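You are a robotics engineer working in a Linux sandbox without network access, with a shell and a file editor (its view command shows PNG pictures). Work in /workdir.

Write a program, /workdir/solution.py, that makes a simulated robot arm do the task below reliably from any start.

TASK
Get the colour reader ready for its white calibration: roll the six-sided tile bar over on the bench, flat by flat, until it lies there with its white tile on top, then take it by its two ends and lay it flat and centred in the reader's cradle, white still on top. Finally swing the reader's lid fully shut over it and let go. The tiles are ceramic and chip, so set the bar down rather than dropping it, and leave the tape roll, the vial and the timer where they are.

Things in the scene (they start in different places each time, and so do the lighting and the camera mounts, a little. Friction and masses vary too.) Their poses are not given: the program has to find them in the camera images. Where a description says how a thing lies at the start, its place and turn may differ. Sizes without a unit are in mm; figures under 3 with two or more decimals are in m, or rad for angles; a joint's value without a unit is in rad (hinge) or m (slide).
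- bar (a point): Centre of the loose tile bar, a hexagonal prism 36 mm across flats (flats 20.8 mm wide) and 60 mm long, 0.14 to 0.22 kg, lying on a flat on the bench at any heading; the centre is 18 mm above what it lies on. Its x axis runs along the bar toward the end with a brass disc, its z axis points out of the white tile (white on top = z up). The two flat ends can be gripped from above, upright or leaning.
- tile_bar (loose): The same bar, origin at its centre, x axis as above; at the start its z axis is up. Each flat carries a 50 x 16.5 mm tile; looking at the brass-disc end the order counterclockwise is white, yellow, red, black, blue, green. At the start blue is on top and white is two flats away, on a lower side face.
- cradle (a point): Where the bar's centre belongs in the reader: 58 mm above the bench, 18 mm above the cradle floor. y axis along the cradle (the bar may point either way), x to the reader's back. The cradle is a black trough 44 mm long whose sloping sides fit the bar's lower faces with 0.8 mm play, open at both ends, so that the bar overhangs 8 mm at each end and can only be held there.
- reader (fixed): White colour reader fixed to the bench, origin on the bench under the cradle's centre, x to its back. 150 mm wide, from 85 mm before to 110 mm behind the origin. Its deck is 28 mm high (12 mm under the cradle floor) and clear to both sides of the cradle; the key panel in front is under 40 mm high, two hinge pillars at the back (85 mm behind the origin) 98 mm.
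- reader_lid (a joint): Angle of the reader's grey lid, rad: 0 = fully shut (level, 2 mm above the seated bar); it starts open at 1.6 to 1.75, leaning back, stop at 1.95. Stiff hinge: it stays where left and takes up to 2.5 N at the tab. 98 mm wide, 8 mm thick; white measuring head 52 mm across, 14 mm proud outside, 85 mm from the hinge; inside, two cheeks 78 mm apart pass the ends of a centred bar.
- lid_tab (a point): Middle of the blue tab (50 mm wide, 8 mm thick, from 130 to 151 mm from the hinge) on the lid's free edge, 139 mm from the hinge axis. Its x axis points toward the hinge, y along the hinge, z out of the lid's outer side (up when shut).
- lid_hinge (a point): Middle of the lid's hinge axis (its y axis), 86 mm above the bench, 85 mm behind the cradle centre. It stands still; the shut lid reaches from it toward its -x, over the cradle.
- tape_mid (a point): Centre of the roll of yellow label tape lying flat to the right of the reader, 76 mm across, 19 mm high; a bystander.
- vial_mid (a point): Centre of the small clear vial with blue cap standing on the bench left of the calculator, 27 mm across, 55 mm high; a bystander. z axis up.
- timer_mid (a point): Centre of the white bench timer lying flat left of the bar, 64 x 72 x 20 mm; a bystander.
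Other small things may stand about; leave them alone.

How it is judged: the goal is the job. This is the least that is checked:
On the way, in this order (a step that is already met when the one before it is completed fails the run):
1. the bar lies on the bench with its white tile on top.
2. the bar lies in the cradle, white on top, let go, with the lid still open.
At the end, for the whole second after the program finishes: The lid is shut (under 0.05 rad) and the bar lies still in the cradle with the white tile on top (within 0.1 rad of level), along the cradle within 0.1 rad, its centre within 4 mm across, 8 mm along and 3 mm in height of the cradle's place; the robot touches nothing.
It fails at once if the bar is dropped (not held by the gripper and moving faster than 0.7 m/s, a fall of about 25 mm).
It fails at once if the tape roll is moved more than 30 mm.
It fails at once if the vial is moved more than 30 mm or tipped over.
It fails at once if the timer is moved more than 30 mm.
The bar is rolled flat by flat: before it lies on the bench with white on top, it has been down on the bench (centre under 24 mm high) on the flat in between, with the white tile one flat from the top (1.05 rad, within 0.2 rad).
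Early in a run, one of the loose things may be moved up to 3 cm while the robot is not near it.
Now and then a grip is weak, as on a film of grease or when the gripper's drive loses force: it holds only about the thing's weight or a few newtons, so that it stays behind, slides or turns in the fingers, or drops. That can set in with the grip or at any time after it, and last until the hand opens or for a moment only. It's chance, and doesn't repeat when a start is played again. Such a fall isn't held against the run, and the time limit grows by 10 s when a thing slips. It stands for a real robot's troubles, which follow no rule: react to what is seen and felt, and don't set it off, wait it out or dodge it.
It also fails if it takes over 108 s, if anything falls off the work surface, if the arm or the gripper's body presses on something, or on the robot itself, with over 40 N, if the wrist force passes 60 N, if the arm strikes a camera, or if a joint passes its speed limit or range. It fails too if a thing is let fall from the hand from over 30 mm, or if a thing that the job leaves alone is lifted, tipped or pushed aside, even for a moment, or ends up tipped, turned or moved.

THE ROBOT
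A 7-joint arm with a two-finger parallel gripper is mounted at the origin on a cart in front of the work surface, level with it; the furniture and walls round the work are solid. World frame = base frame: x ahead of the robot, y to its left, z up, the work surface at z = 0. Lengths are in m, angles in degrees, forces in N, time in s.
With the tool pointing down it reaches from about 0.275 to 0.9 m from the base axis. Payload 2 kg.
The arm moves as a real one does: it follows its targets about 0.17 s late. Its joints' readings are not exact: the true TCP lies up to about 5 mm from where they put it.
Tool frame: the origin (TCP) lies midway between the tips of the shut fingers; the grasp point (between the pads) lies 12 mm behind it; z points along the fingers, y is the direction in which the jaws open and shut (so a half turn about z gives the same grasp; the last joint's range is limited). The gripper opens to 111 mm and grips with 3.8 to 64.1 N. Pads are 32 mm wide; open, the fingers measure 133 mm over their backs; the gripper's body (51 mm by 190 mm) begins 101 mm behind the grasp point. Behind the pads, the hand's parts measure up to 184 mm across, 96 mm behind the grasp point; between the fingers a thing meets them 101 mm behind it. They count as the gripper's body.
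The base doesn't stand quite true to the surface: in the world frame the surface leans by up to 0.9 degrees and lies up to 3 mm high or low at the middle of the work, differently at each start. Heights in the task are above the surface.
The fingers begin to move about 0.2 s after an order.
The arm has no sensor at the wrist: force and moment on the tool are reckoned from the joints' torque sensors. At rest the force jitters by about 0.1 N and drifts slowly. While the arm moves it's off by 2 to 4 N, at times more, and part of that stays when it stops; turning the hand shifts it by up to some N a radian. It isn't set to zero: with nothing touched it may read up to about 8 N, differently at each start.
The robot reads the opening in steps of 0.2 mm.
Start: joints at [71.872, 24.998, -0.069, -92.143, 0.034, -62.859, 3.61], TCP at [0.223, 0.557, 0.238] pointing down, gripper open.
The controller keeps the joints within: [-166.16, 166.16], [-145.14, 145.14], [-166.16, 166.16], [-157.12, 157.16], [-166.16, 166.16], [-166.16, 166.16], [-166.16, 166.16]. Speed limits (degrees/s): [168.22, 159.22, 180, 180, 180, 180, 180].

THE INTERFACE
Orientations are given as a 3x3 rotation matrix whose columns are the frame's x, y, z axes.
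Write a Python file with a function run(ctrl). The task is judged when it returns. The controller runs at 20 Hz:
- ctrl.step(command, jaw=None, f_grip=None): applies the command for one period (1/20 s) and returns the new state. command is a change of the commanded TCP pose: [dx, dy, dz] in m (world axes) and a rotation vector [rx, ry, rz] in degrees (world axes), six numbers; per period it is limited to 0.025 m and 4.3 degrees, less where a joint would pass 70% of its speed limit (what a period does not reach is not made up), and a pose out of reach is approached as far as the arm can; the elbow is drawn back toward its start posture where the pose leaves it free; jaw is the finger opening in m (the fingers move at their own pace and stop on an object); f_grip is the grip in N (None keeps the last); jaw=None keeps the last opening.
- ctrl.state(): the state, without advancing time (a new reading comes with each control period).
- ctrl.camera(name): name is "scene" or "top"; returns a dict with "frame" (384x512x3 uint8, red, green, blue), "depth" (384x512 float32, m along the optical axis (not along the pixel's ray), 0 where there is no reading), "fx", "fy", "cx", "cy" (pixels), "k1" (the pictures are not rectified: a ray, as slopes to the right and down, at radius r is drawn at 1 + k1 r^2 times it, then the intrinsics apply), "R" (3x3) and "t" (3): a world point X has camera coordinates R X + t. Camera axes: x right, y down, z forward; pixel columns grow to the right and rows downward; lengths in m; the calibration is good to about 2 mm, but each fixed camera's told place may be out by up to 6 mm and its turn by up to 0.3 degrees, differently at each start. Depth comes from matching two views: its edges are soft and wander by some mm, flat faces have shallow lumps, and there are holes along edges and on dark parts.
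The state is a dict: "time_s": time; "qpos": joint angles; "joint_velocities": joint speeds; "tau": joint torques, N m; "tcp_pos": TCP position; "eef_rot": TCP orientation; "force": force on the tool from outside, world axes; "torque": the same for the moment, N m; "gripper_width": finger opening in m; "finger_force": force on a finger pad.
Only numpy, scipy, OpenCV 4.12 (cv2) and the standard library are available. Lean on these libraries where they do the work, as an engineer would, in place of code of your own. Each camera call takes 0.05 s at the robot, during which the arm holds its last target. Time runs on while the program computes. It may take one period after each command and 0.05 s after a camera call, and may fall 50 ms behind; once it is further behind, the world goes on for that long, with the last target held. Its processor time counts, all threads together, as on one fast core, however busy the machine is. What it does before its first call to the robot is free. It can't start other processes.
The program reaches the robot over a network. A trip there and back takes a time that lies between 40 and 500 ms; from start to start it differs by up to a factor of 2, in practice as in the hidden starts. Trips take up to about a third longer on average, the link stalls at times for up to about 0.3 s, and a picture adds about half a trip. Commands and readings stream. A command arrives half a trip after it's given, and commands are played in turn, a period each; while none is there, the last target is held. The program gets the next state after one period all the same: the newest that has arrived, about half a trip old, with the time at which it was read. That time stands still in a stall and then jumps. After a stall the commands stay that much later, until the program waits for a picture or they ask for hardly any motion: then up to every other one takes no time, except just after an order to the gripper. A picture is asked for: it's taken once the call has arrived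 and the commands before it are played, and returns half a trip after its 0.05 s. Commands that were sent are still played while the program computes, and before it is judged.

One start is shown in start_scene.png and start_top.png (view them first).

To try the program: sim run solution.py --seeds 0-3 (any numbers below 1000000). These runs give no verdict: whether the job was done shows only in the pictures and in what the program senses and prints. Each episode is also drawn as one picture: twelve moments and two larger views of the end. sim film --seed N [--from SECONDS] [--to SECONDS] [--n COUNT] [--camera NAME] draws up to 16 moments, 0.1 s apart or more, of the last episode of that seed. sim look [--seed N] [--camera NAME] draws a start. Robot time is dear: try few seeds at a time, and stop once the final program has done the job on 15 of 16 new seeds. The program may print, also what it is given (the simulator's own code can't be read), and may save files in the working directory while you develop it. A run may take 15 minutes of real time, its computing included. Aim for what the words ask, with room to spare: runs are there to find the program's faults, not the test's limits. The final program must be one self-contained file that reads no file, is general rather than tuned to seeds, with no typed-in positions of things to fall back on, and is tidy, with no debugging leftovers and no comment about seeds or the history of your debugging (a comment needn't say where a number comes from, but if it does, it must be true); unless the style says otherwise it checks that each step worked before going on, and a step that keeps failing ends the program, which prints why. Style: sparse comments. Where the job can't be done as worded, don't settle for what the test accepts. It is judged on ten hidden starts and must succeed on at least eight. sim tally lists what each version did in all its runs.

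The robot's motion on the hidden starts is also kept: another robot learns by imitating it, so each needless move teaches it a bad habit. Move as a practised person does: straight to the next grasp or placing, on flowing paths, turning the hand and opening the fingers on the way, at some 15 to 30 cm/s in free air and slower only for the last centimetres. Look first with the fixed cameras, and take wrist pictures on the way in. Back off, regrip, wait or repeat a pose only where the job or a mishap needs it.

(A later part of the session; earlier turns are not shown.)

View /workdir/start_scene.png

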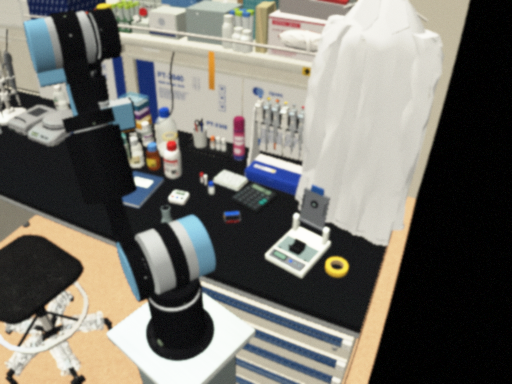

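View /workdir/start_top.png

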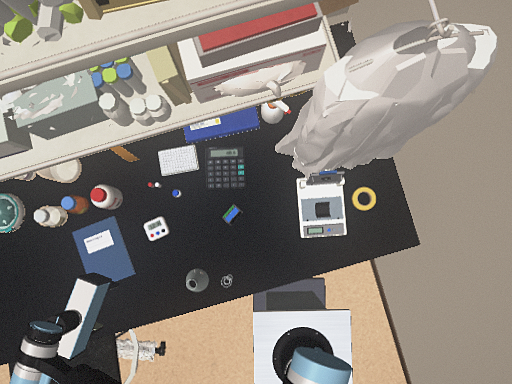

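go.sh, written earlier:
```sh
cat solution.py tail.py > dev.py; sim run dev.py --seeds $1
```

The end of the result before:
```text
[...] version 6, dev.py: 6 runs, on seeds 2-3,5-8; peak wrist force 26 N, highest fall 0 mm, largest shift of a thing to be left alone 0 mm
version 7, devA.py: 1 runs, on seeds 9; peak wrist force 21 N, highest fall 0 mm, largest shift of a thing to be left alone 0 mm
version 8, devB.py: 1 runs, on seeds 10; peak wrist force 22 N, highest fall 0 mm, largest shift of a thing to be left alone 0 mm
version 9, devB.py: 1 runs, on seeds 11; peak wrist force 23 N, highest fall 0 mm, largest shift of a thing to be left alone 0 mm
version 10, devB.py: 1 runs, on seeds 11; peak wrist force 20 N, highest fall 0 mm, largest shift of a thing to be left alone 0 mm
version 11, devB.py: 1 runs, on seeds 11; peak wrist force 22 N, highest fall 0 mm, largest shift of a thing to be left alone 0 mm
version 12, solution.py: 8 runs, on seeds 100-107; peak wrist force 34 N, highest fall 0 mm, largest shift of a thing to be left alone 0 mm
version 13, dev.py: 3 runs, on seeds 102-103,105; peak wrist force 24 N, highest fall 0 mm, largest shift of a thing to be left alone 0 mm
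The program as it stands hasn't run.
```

```bash
cd /workdir && sim run solution.py --seeds 200-203
```

```text
seed 200: ran (33.27 s, 1.85 s of it while the program computed)
  peaks (forces smoothed over 0.04 s; joint_speed as a share of its limit): {'wrist_N': 19.38, 'joint_speed': 0.51}
  printed:
      9.8 s  rolled from blue to green
     15.3 s  rolled from green to white
     22.4 s  let go in the cradle
     22.7 s  bar seated: -0.4 mm across, 0.3 mm along, 0.01 rad askew
     31.5 s  lid stopped -2.4 mm from its expected height
     31.5 s  lid shut
seed 201: ran (33.48 s, 1.72 s of it while the program computed)
  peaks (forces smoothed over 0.04 s; joint_speed as a share of its limit): {'wrist_N': 21.41, 'joint_speed': 0.51}
  printed:
     10.2 s  rolled from blue to green
     15.6 s  rolled from green to white
     22.9 s  let go in the cradle
     23.2 s  bar seated: -1.2 mm across, 0.3 mm along, -0.00 rad askew
     31.8 s  lid stopped -3.9 mm from its expected height
     31.8 s  lid shut
seed 202: ran (27.9 s, 1.67 s of it while the program computed)
  peaks (forces smoothed over 0.04 s; joint_speed as a share of its limit): {'wrist_N': 24.89, 'joint_speed': 0.51}
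  printed:
      8.7 s  rolled from blue to green
     13.3 s  rolled from green to white
     18.8 s  let go in the cradle
     19.0 s  bar seated: 0.8 mm across, -0.1 mm along, 0.01 rad askew
     26.3 s  lid stopped -3.6 mm from its expected height
     26.3 s  lid shut
seed 203: ran (31.67 s, 1.7 s of it while the program computed)
  peaks (forces smoothed over 0.04 s; joint_speed as a share of its limit): {'wrist_N': 25.82, 'joint_speed': 0.51}
  printed:
      9.1 s  rolled from blue to green
     14.8 s  rolled from green to white
     22.1 s  let go in the cradle
     22.4 s  bar seated: -1.1 mm across, 0.2 mm along, -0.01 rad askew
     29.9 s  lid stopped -1.3 mm from its expected height
     29.9 s  lid shut
seed 200 drawn, picture: /workdir/pics/film_41_200.png
seed 201 drawn, picture: /workdir/pics/film_41_201.png
seed 202 drawn, picture: /workdir/pics/film_41_202.png
seed 203 drawn, picture: /workdir/pics/film_41_203.png
4 run
```

View /workdir/pics/film_41_200.png

View /workdir/pics/film_41_201.png

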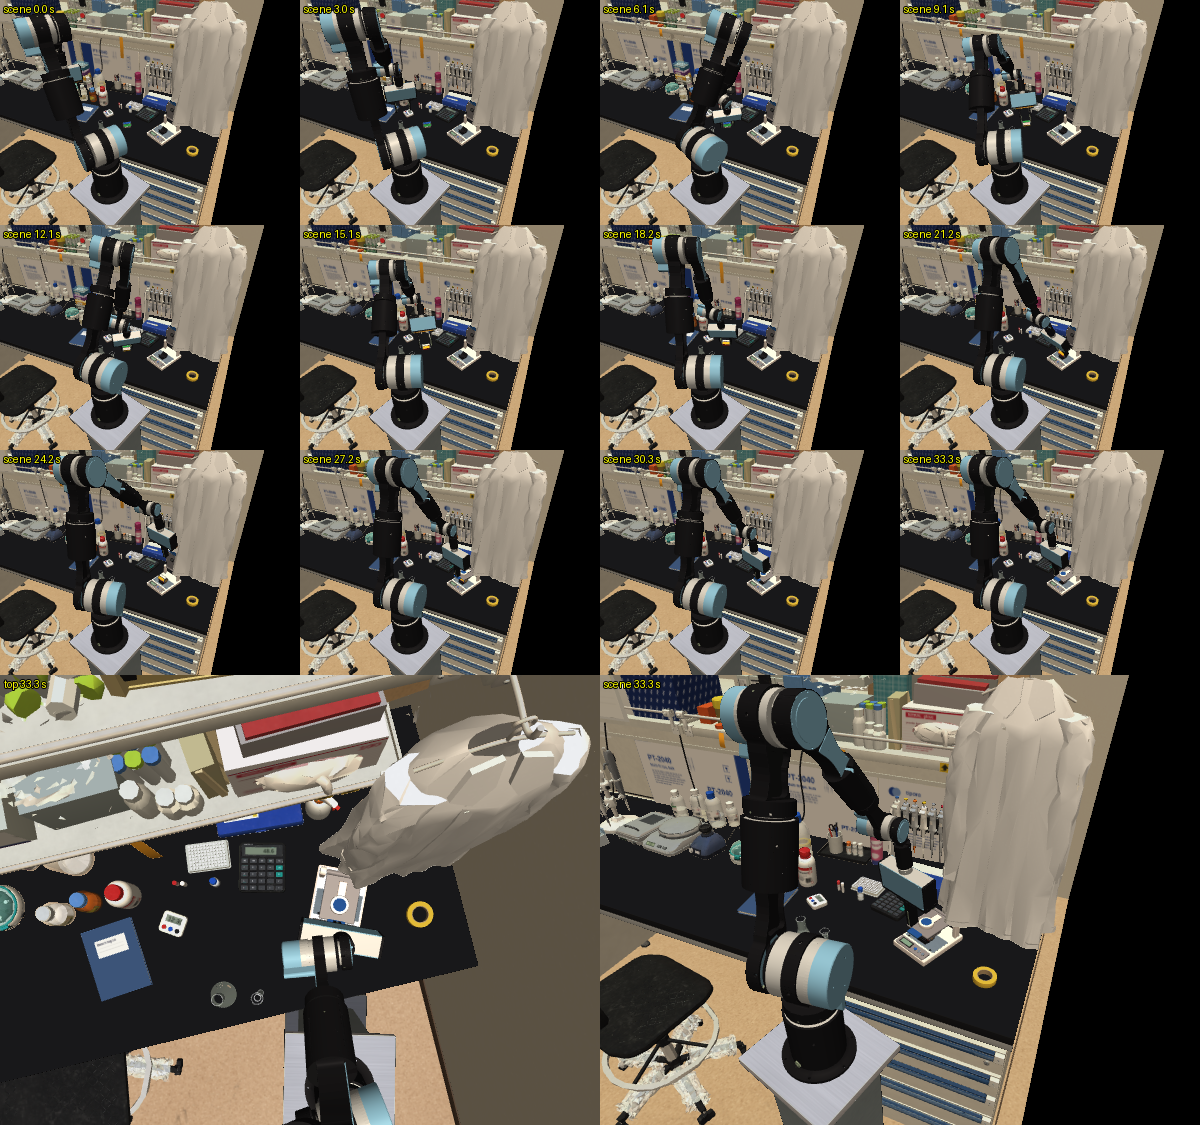

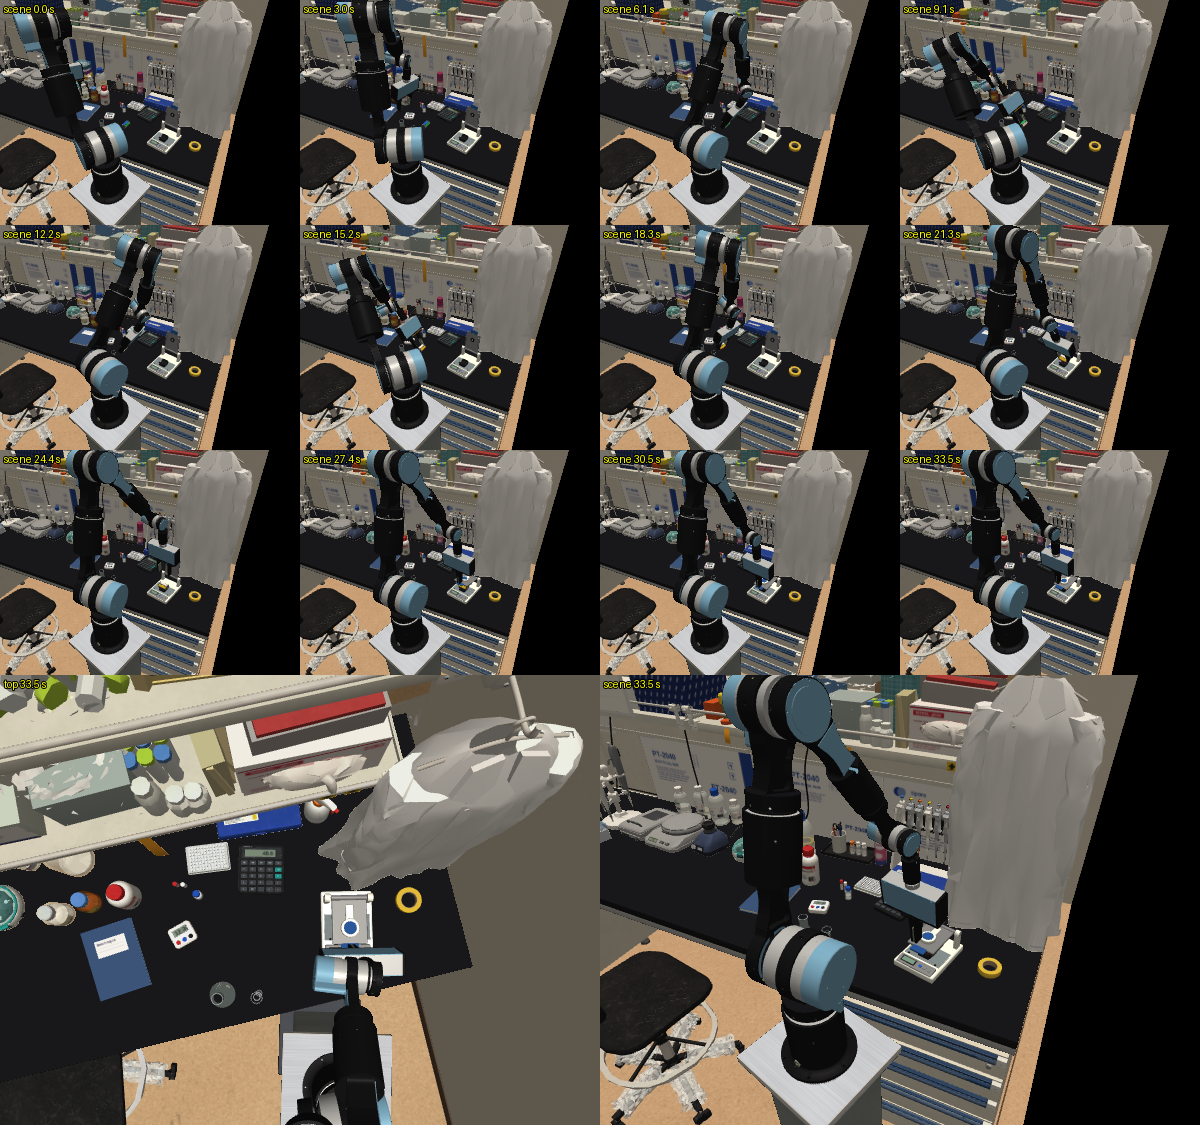

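```bash
cd /workdir && sim run solution.py --seeds 204-209
```

```text
seed 204: ran (31.28 s, 0.55 s of it while the program computed)
  peaks (forces smoothed over 0.04 s; joint_speed as a share of its limit): {'wrist_N': 20.49, 'joint_speed': 0.48}
  printed:
     10.3 s  rolled from blue to green
     16.4 s  rolled from green to white
     22.2 s  let go in the cradle
     22.5 s  bar seated: -0.8 mm across, -0.6 mm along, 0.00 rad askew
     29.6 s  lid stopped 0.4 mm from its expected height
     29.6 s  lid shut
seed 205: ran (30.75 s, 1.52 s of it while the program computed)
  peaks (forces smoothed over 0.04 s; joint_speed as a share of its limit): {'wrist_N': 20.12, 'joint_speed': 0.51}
  printed:
      9.8 s  rolled from blue to green
     15.2 s  rolled from green to white
     21.8 s  let go in the cradle
     22.1 s  bar seated: -0.5 mm across, 1.3 mm along, 0.02 rad askew
     29.1 s  lid stopped 0.0 mm from its expected height
     29.1 s  lid shut
seed 206: ran (29.62 s, 0.57 s of it while the program computed)
  peaks (forces smoothed over 0.04 s; joint_speed as a share of its limit): {'wrist_N': 30.41, 'joint_speed': 0.51}
  printed:
      8.1 s  rolled from blue to green
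     13.4 s  rolled from green to white
     19.2 s  let go in the cradle
     19.5 s  bar seated: -0.9 mm across, -0.4 mm along, 0.01 rad askew
     27.9 s  lid stopped -6.9 mm from its expected height
     27.9 s  lid shut
seed 207: ran (30.17 s, 0.68 s of it while the program computed)
  peaks (forces smoothed over 0.04 s; joint_speed as a share of its limit): {'wrist_N': 20.28, 'joint_speed': 0.51}
  printed:
      9.3 s  rolled from blue to green
     15.5 s  rolled from green to white
     21.4 s  let go in the cradle
     21.6 s  bar seated: -0.4 mm across, 0.4 mm along, 0.01 rad askew
     28.6 s  lid stopped 0.3 mm from its expected height
     28.6 s  lid shut
seed 208: ran (28.42 s, 0.37 s of it while the program computed)
  peaks (forces smoothed over 0.04 s; joint_speed as a share of its limit): {'wrist_N': 17.9, 'joint_speed': 0.51}
  printed:
      7.4 s  rolled from blue to green
     12.7 s  rolled from green to white
     18.8 s  let go in the cradle
     19.1 s  bar seated: -0.0 mm across, -0.3 mm along, 0.01 rad askew
     26.8 s  lid stopped -1.3 mm from its expected height
     26.8 s  lid shut
seed 209: ran (4.76 s, 0.59 s of it while the program computed)
  peaks (forces smoothed over 0.04 s; joint_speed as a share of its limit): {'wrist_N': 1.43, 'joint_speed': 0.19}
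  printed:
    stopped: no room to reach the bar
seed 204 drawn, picture: /workdir/pics/film_47_204.png
seed 205 drawn, picture: /workdir/pics/film_47_205.png
seed 206 drawn, picture: /workdir/pics/film_47_206.png
seed 207 drawn, picture: /workdir/pics/film_47_207.png
seed 208 drawn, picture: /workdir/pics/film_47_208.png
seed 209 drawn, picture: /workdir/pics/film_47_209.png
6 run
```

View /workdir/pics/film_47_209.png

```bash
cd /workdir && sh go.sh 209; cat an.py; cat t.py; cat summ.py
```

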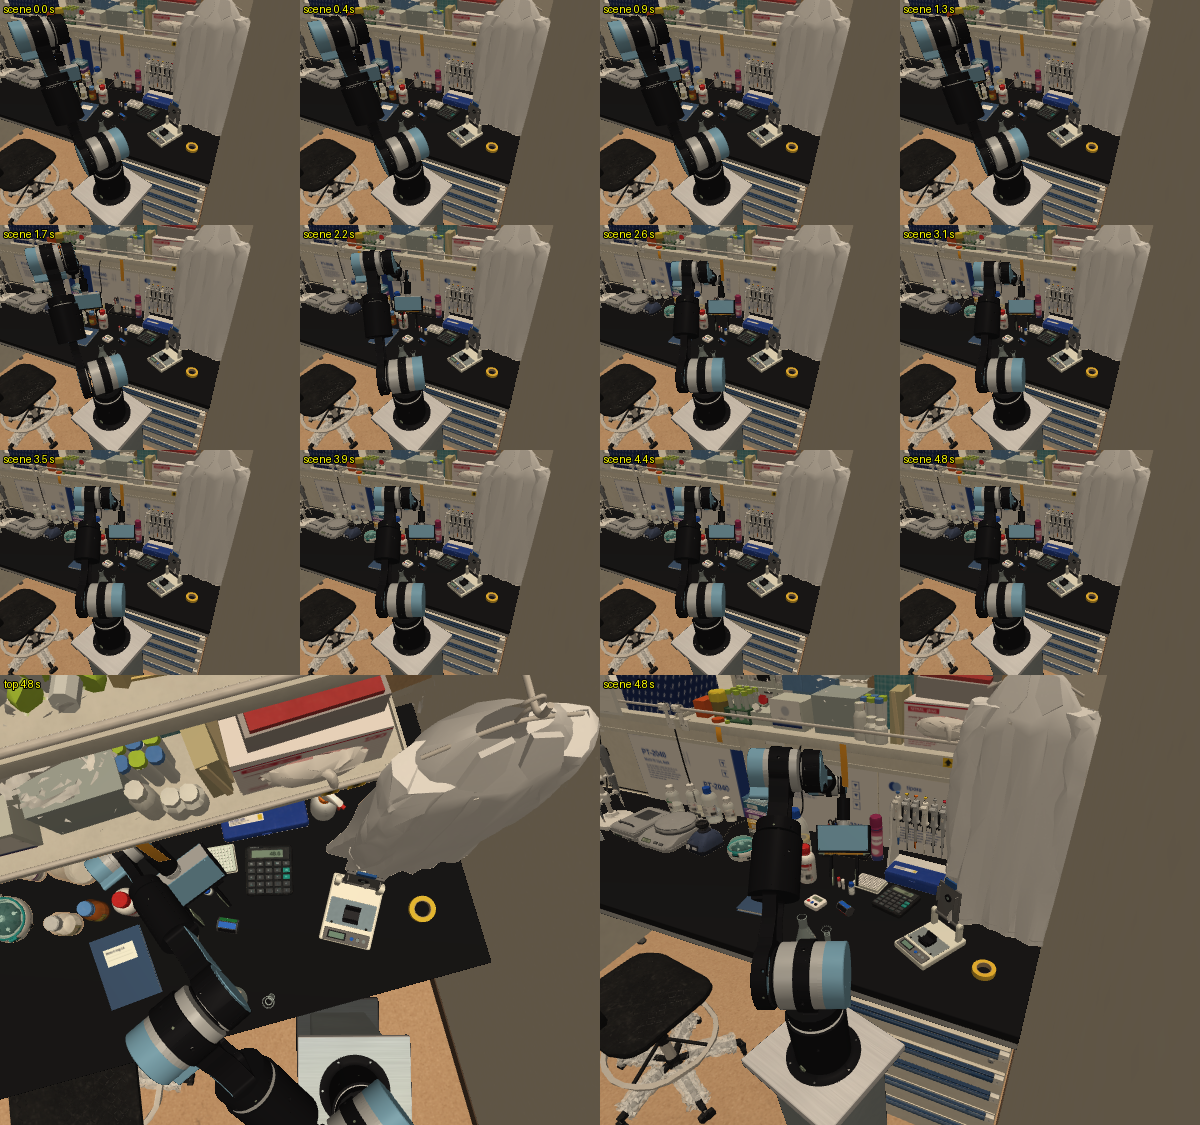

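```text
seed 209: ran (4.39 s, 0.23 s of it while the program computed)
  peaks (forces smoothed over 0.04 s; joint_speed as a share of its limit): {'wrist_N': 1.43, 'joint_speed': 0.19}
  printed:
    stopped: no room to reach the bar
    log 19
seed 209 drawn, picture: /workdir/pics/film_48_209.png
1 run
import pickle,sys,numpy as np,cv2
from solution import *
def load(k):return pickle.load(open('logs/%03d.pkl'%k,'rb'))
def meas(l,level):
    s=l[5];tcp=(s['tcp_pos']-l[2])@level;rot=level.T@s['eef_rot']
    return np.r_[tcp-HOLD_DEPTH*rot[:,2],np.arctan2(rot[0,1],-rot[1,1]),-np.arcsin(rot[2,0])]
def dump(k,t0=0,t1=999,st=1):
    L,P,level=load(k);np.set_printoptions(suppress=True,linewidth=200)
    for l in L[::st]:
        s=l[5]
        if t0<=s['time_s']<=t1:
            m=meas(l,level);print('%.2f %-22s'%(s['time_s'],l[0]),(l[1]*[1e3,1e3,1e3,1/DEG,1/DEG]).round(1),'z%.1f'%(m[2]*1e3),s['force'].round(1),'w%.1f f%.1f'%(s['gripper_width']*1e3,s['finger_force']))
def plot(ks):
    rows=[]
    for k in ks:
        L,P,level=load(k);im=np.full((260,1500,3),255,np.uint8);t=np.array([l[5]['time_s'] for l in L]);x=(t/max(30,t[-1])*1500)
        def line(y,c):cv2.polylines(im,[np.c_[x,y].astype(np.int32)],False,c)
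        F=np.array([l[5]['force'] for l in L]);F=F-F[0]
        for v in range(-10,50,10):cv2.line(im,(0,200-4*v),(1500,200-4*v),(225,225,225))
        for v in range(0,int(max(30,t[-1])),2):cv2.putText(im,str(v),(int(v/max(30,t[-1])*1500),255),0,.4,0)
        for i,c in enumerate(((0,0,255),(0,160,0),(255,0,0))):line(200-4*F[:,i],c)
        p=np.array([l[5]['tcp_pos'] for l in L]);line(200-np.r_[0,np.linalg.norm(np.diff(p,axis=0),axis=1)/np.maximum(np.diff(t),.04)]*400,(0,0,0))
        line(200-np.array([l[5]['gripper_width'] for l in L])*1500,(200,0,200));cv2.putText(im,'log %d'%k,(5,15),0,.5,0)
        rows.append(im)
    cv2.imwrite('pics/p.png',np.vstack(rows))
def pics(ks):
    rows=[]
    for k in ks:
        L,P,level=load(k);r=[]
        for c,s,i in P[1:]:
            u,v=Camera(c).project(s['tcp_pos']).round().astype(int)
            r.append(cv2.resize(cv2.getRectSubPix(c['frame'],(72,72),(float(u),float(v)))[...,::-1],None,fx=3.5,fy=3.5,interpolation=cv2.INTER_CUBIC))
        r+=[r[0]*0]*(-len(r)%6)
        rows+=[np.hstack(r[i:i+6]) for i in range(0,len(r),6)]
    cv2.imwrite('pics/q.png',np.vstack(rows))
def survey(k):
    L,P,level=load(k);shot=P[0][0];lv,mid=fit_bench(shot);cam=Camera(shot,lv,mid-lv@(mid*[1,1,0]));rd=find_reader(cam,shot);mid[2]=0;o0=mid-lv@mid
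    print('log',k,'reader',rd.pos[:2].round(3),round(rd.heading/DEG),'tilt',(lv[:2,2]/DEG).round(2))
    for c,s,i in P[1:]:
        tcp=(s['tcp_pos']-o0)@lv;rot=lv.T@s['eef_rot'];o=find_hand(cam,c,tcp,rot);l=L[i-1]
        dz=np.nan
        if o is not None:
            side=np.sign((cam.eye-tcp)@rot[:,0]);pts=tcp+o+grid([side*FACE_X],np.linspace(-.07,.07,25),np.linspace(-.195,-.15,6))@rot.T
            d=cam.sample(cam.heights(c),pts)-pts[:,2];d=d[abs(d)<.02];dz=np.median(d) if len(d) else np.nan
        print('  t%.1f'%s['time_s'],(l[1][3:]/DEG).round(),None if o is None else (o[:2]*1e3).round(1),'depth dz %.1f'%(dz*1e3),'z0 %.1f'%((o0-l[2])[2]*1e3),'res',((meas((0,0,l[2],0,0,s),lv)-l[1])*[1e3,1e3,1e3,1/DEG,1/DEG]).round(1),'q',s['qpos'].round())
from an import *
import os
for k in (0,1,2,3,4,7,8,9,10,11,12,13,16,17,18):
    shot=load(k)[1][0][0];r=[]
    for g in(.7,.85,1,1.2,1.4):
        c=dict(shot);c['frame']=np.clip(shot['frame']*float(g),0,255).astype(np.uint8)
        lv,mid=fit_bench(c);cam=Camera(c,lv,mid-lv@(mid*[1,1,0]));rd=find_reader(cam,c);b=find_bar(cam,c,lambda *_:.018)
        r.append((rd and '%.1f %.1f %.1f'%(*rd.pos[:2]*1e3,rd.heading/DEG),b and b.top))
    print(k,r)
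for k in range(len(os.listdir('logs'))):
    L,P,level=load(k);shot=P[0][0];lv,mid=fit_bench(shot);cam=Camera(shot,lv,mid-lv@(mid*[1,1,0]));rd=find_reader(cam,shot)
    j=Job.__new__(Job);j.reader=rd;r=[]
    for c,s,i in P:
        b=find_bar(cam,c,j.resting_height);t='-'
        if b:
            t=TILES[b.top][:3]+'%.2f'%sorted(tile_contrasts(cam,tile_maps(c['frame']),b).values())[-2]
            c=dict(c);c['frame']=c['frame'].copy();c['frame'][cam.outline(to_bench(b,grid([-.03,.03],[-.02,.02],[-.02,.04])),2)]=35
            if find_bar(cam,c,j.resting_height):t+='FALSE'
        r.append(t+('L' if lid_is_down(cam,c,rd) else ''))
    print(k,*r)
from sweep import *
from multiprocessing import Pool
np.set_printoptions(suppress=True,linewidth=200)
R=Pool(4).map(one,range(int(sys.argv[1]),int(sys.argv[2])))
for r in R:
    w=r[5].split()
    if r[-1] or float(w[2])>1 or float(w[6])<70 or r[6][2]>62 or r[6].max()>153 or r[7]<0 or float(w[0][1:])>28:print(*r)
```

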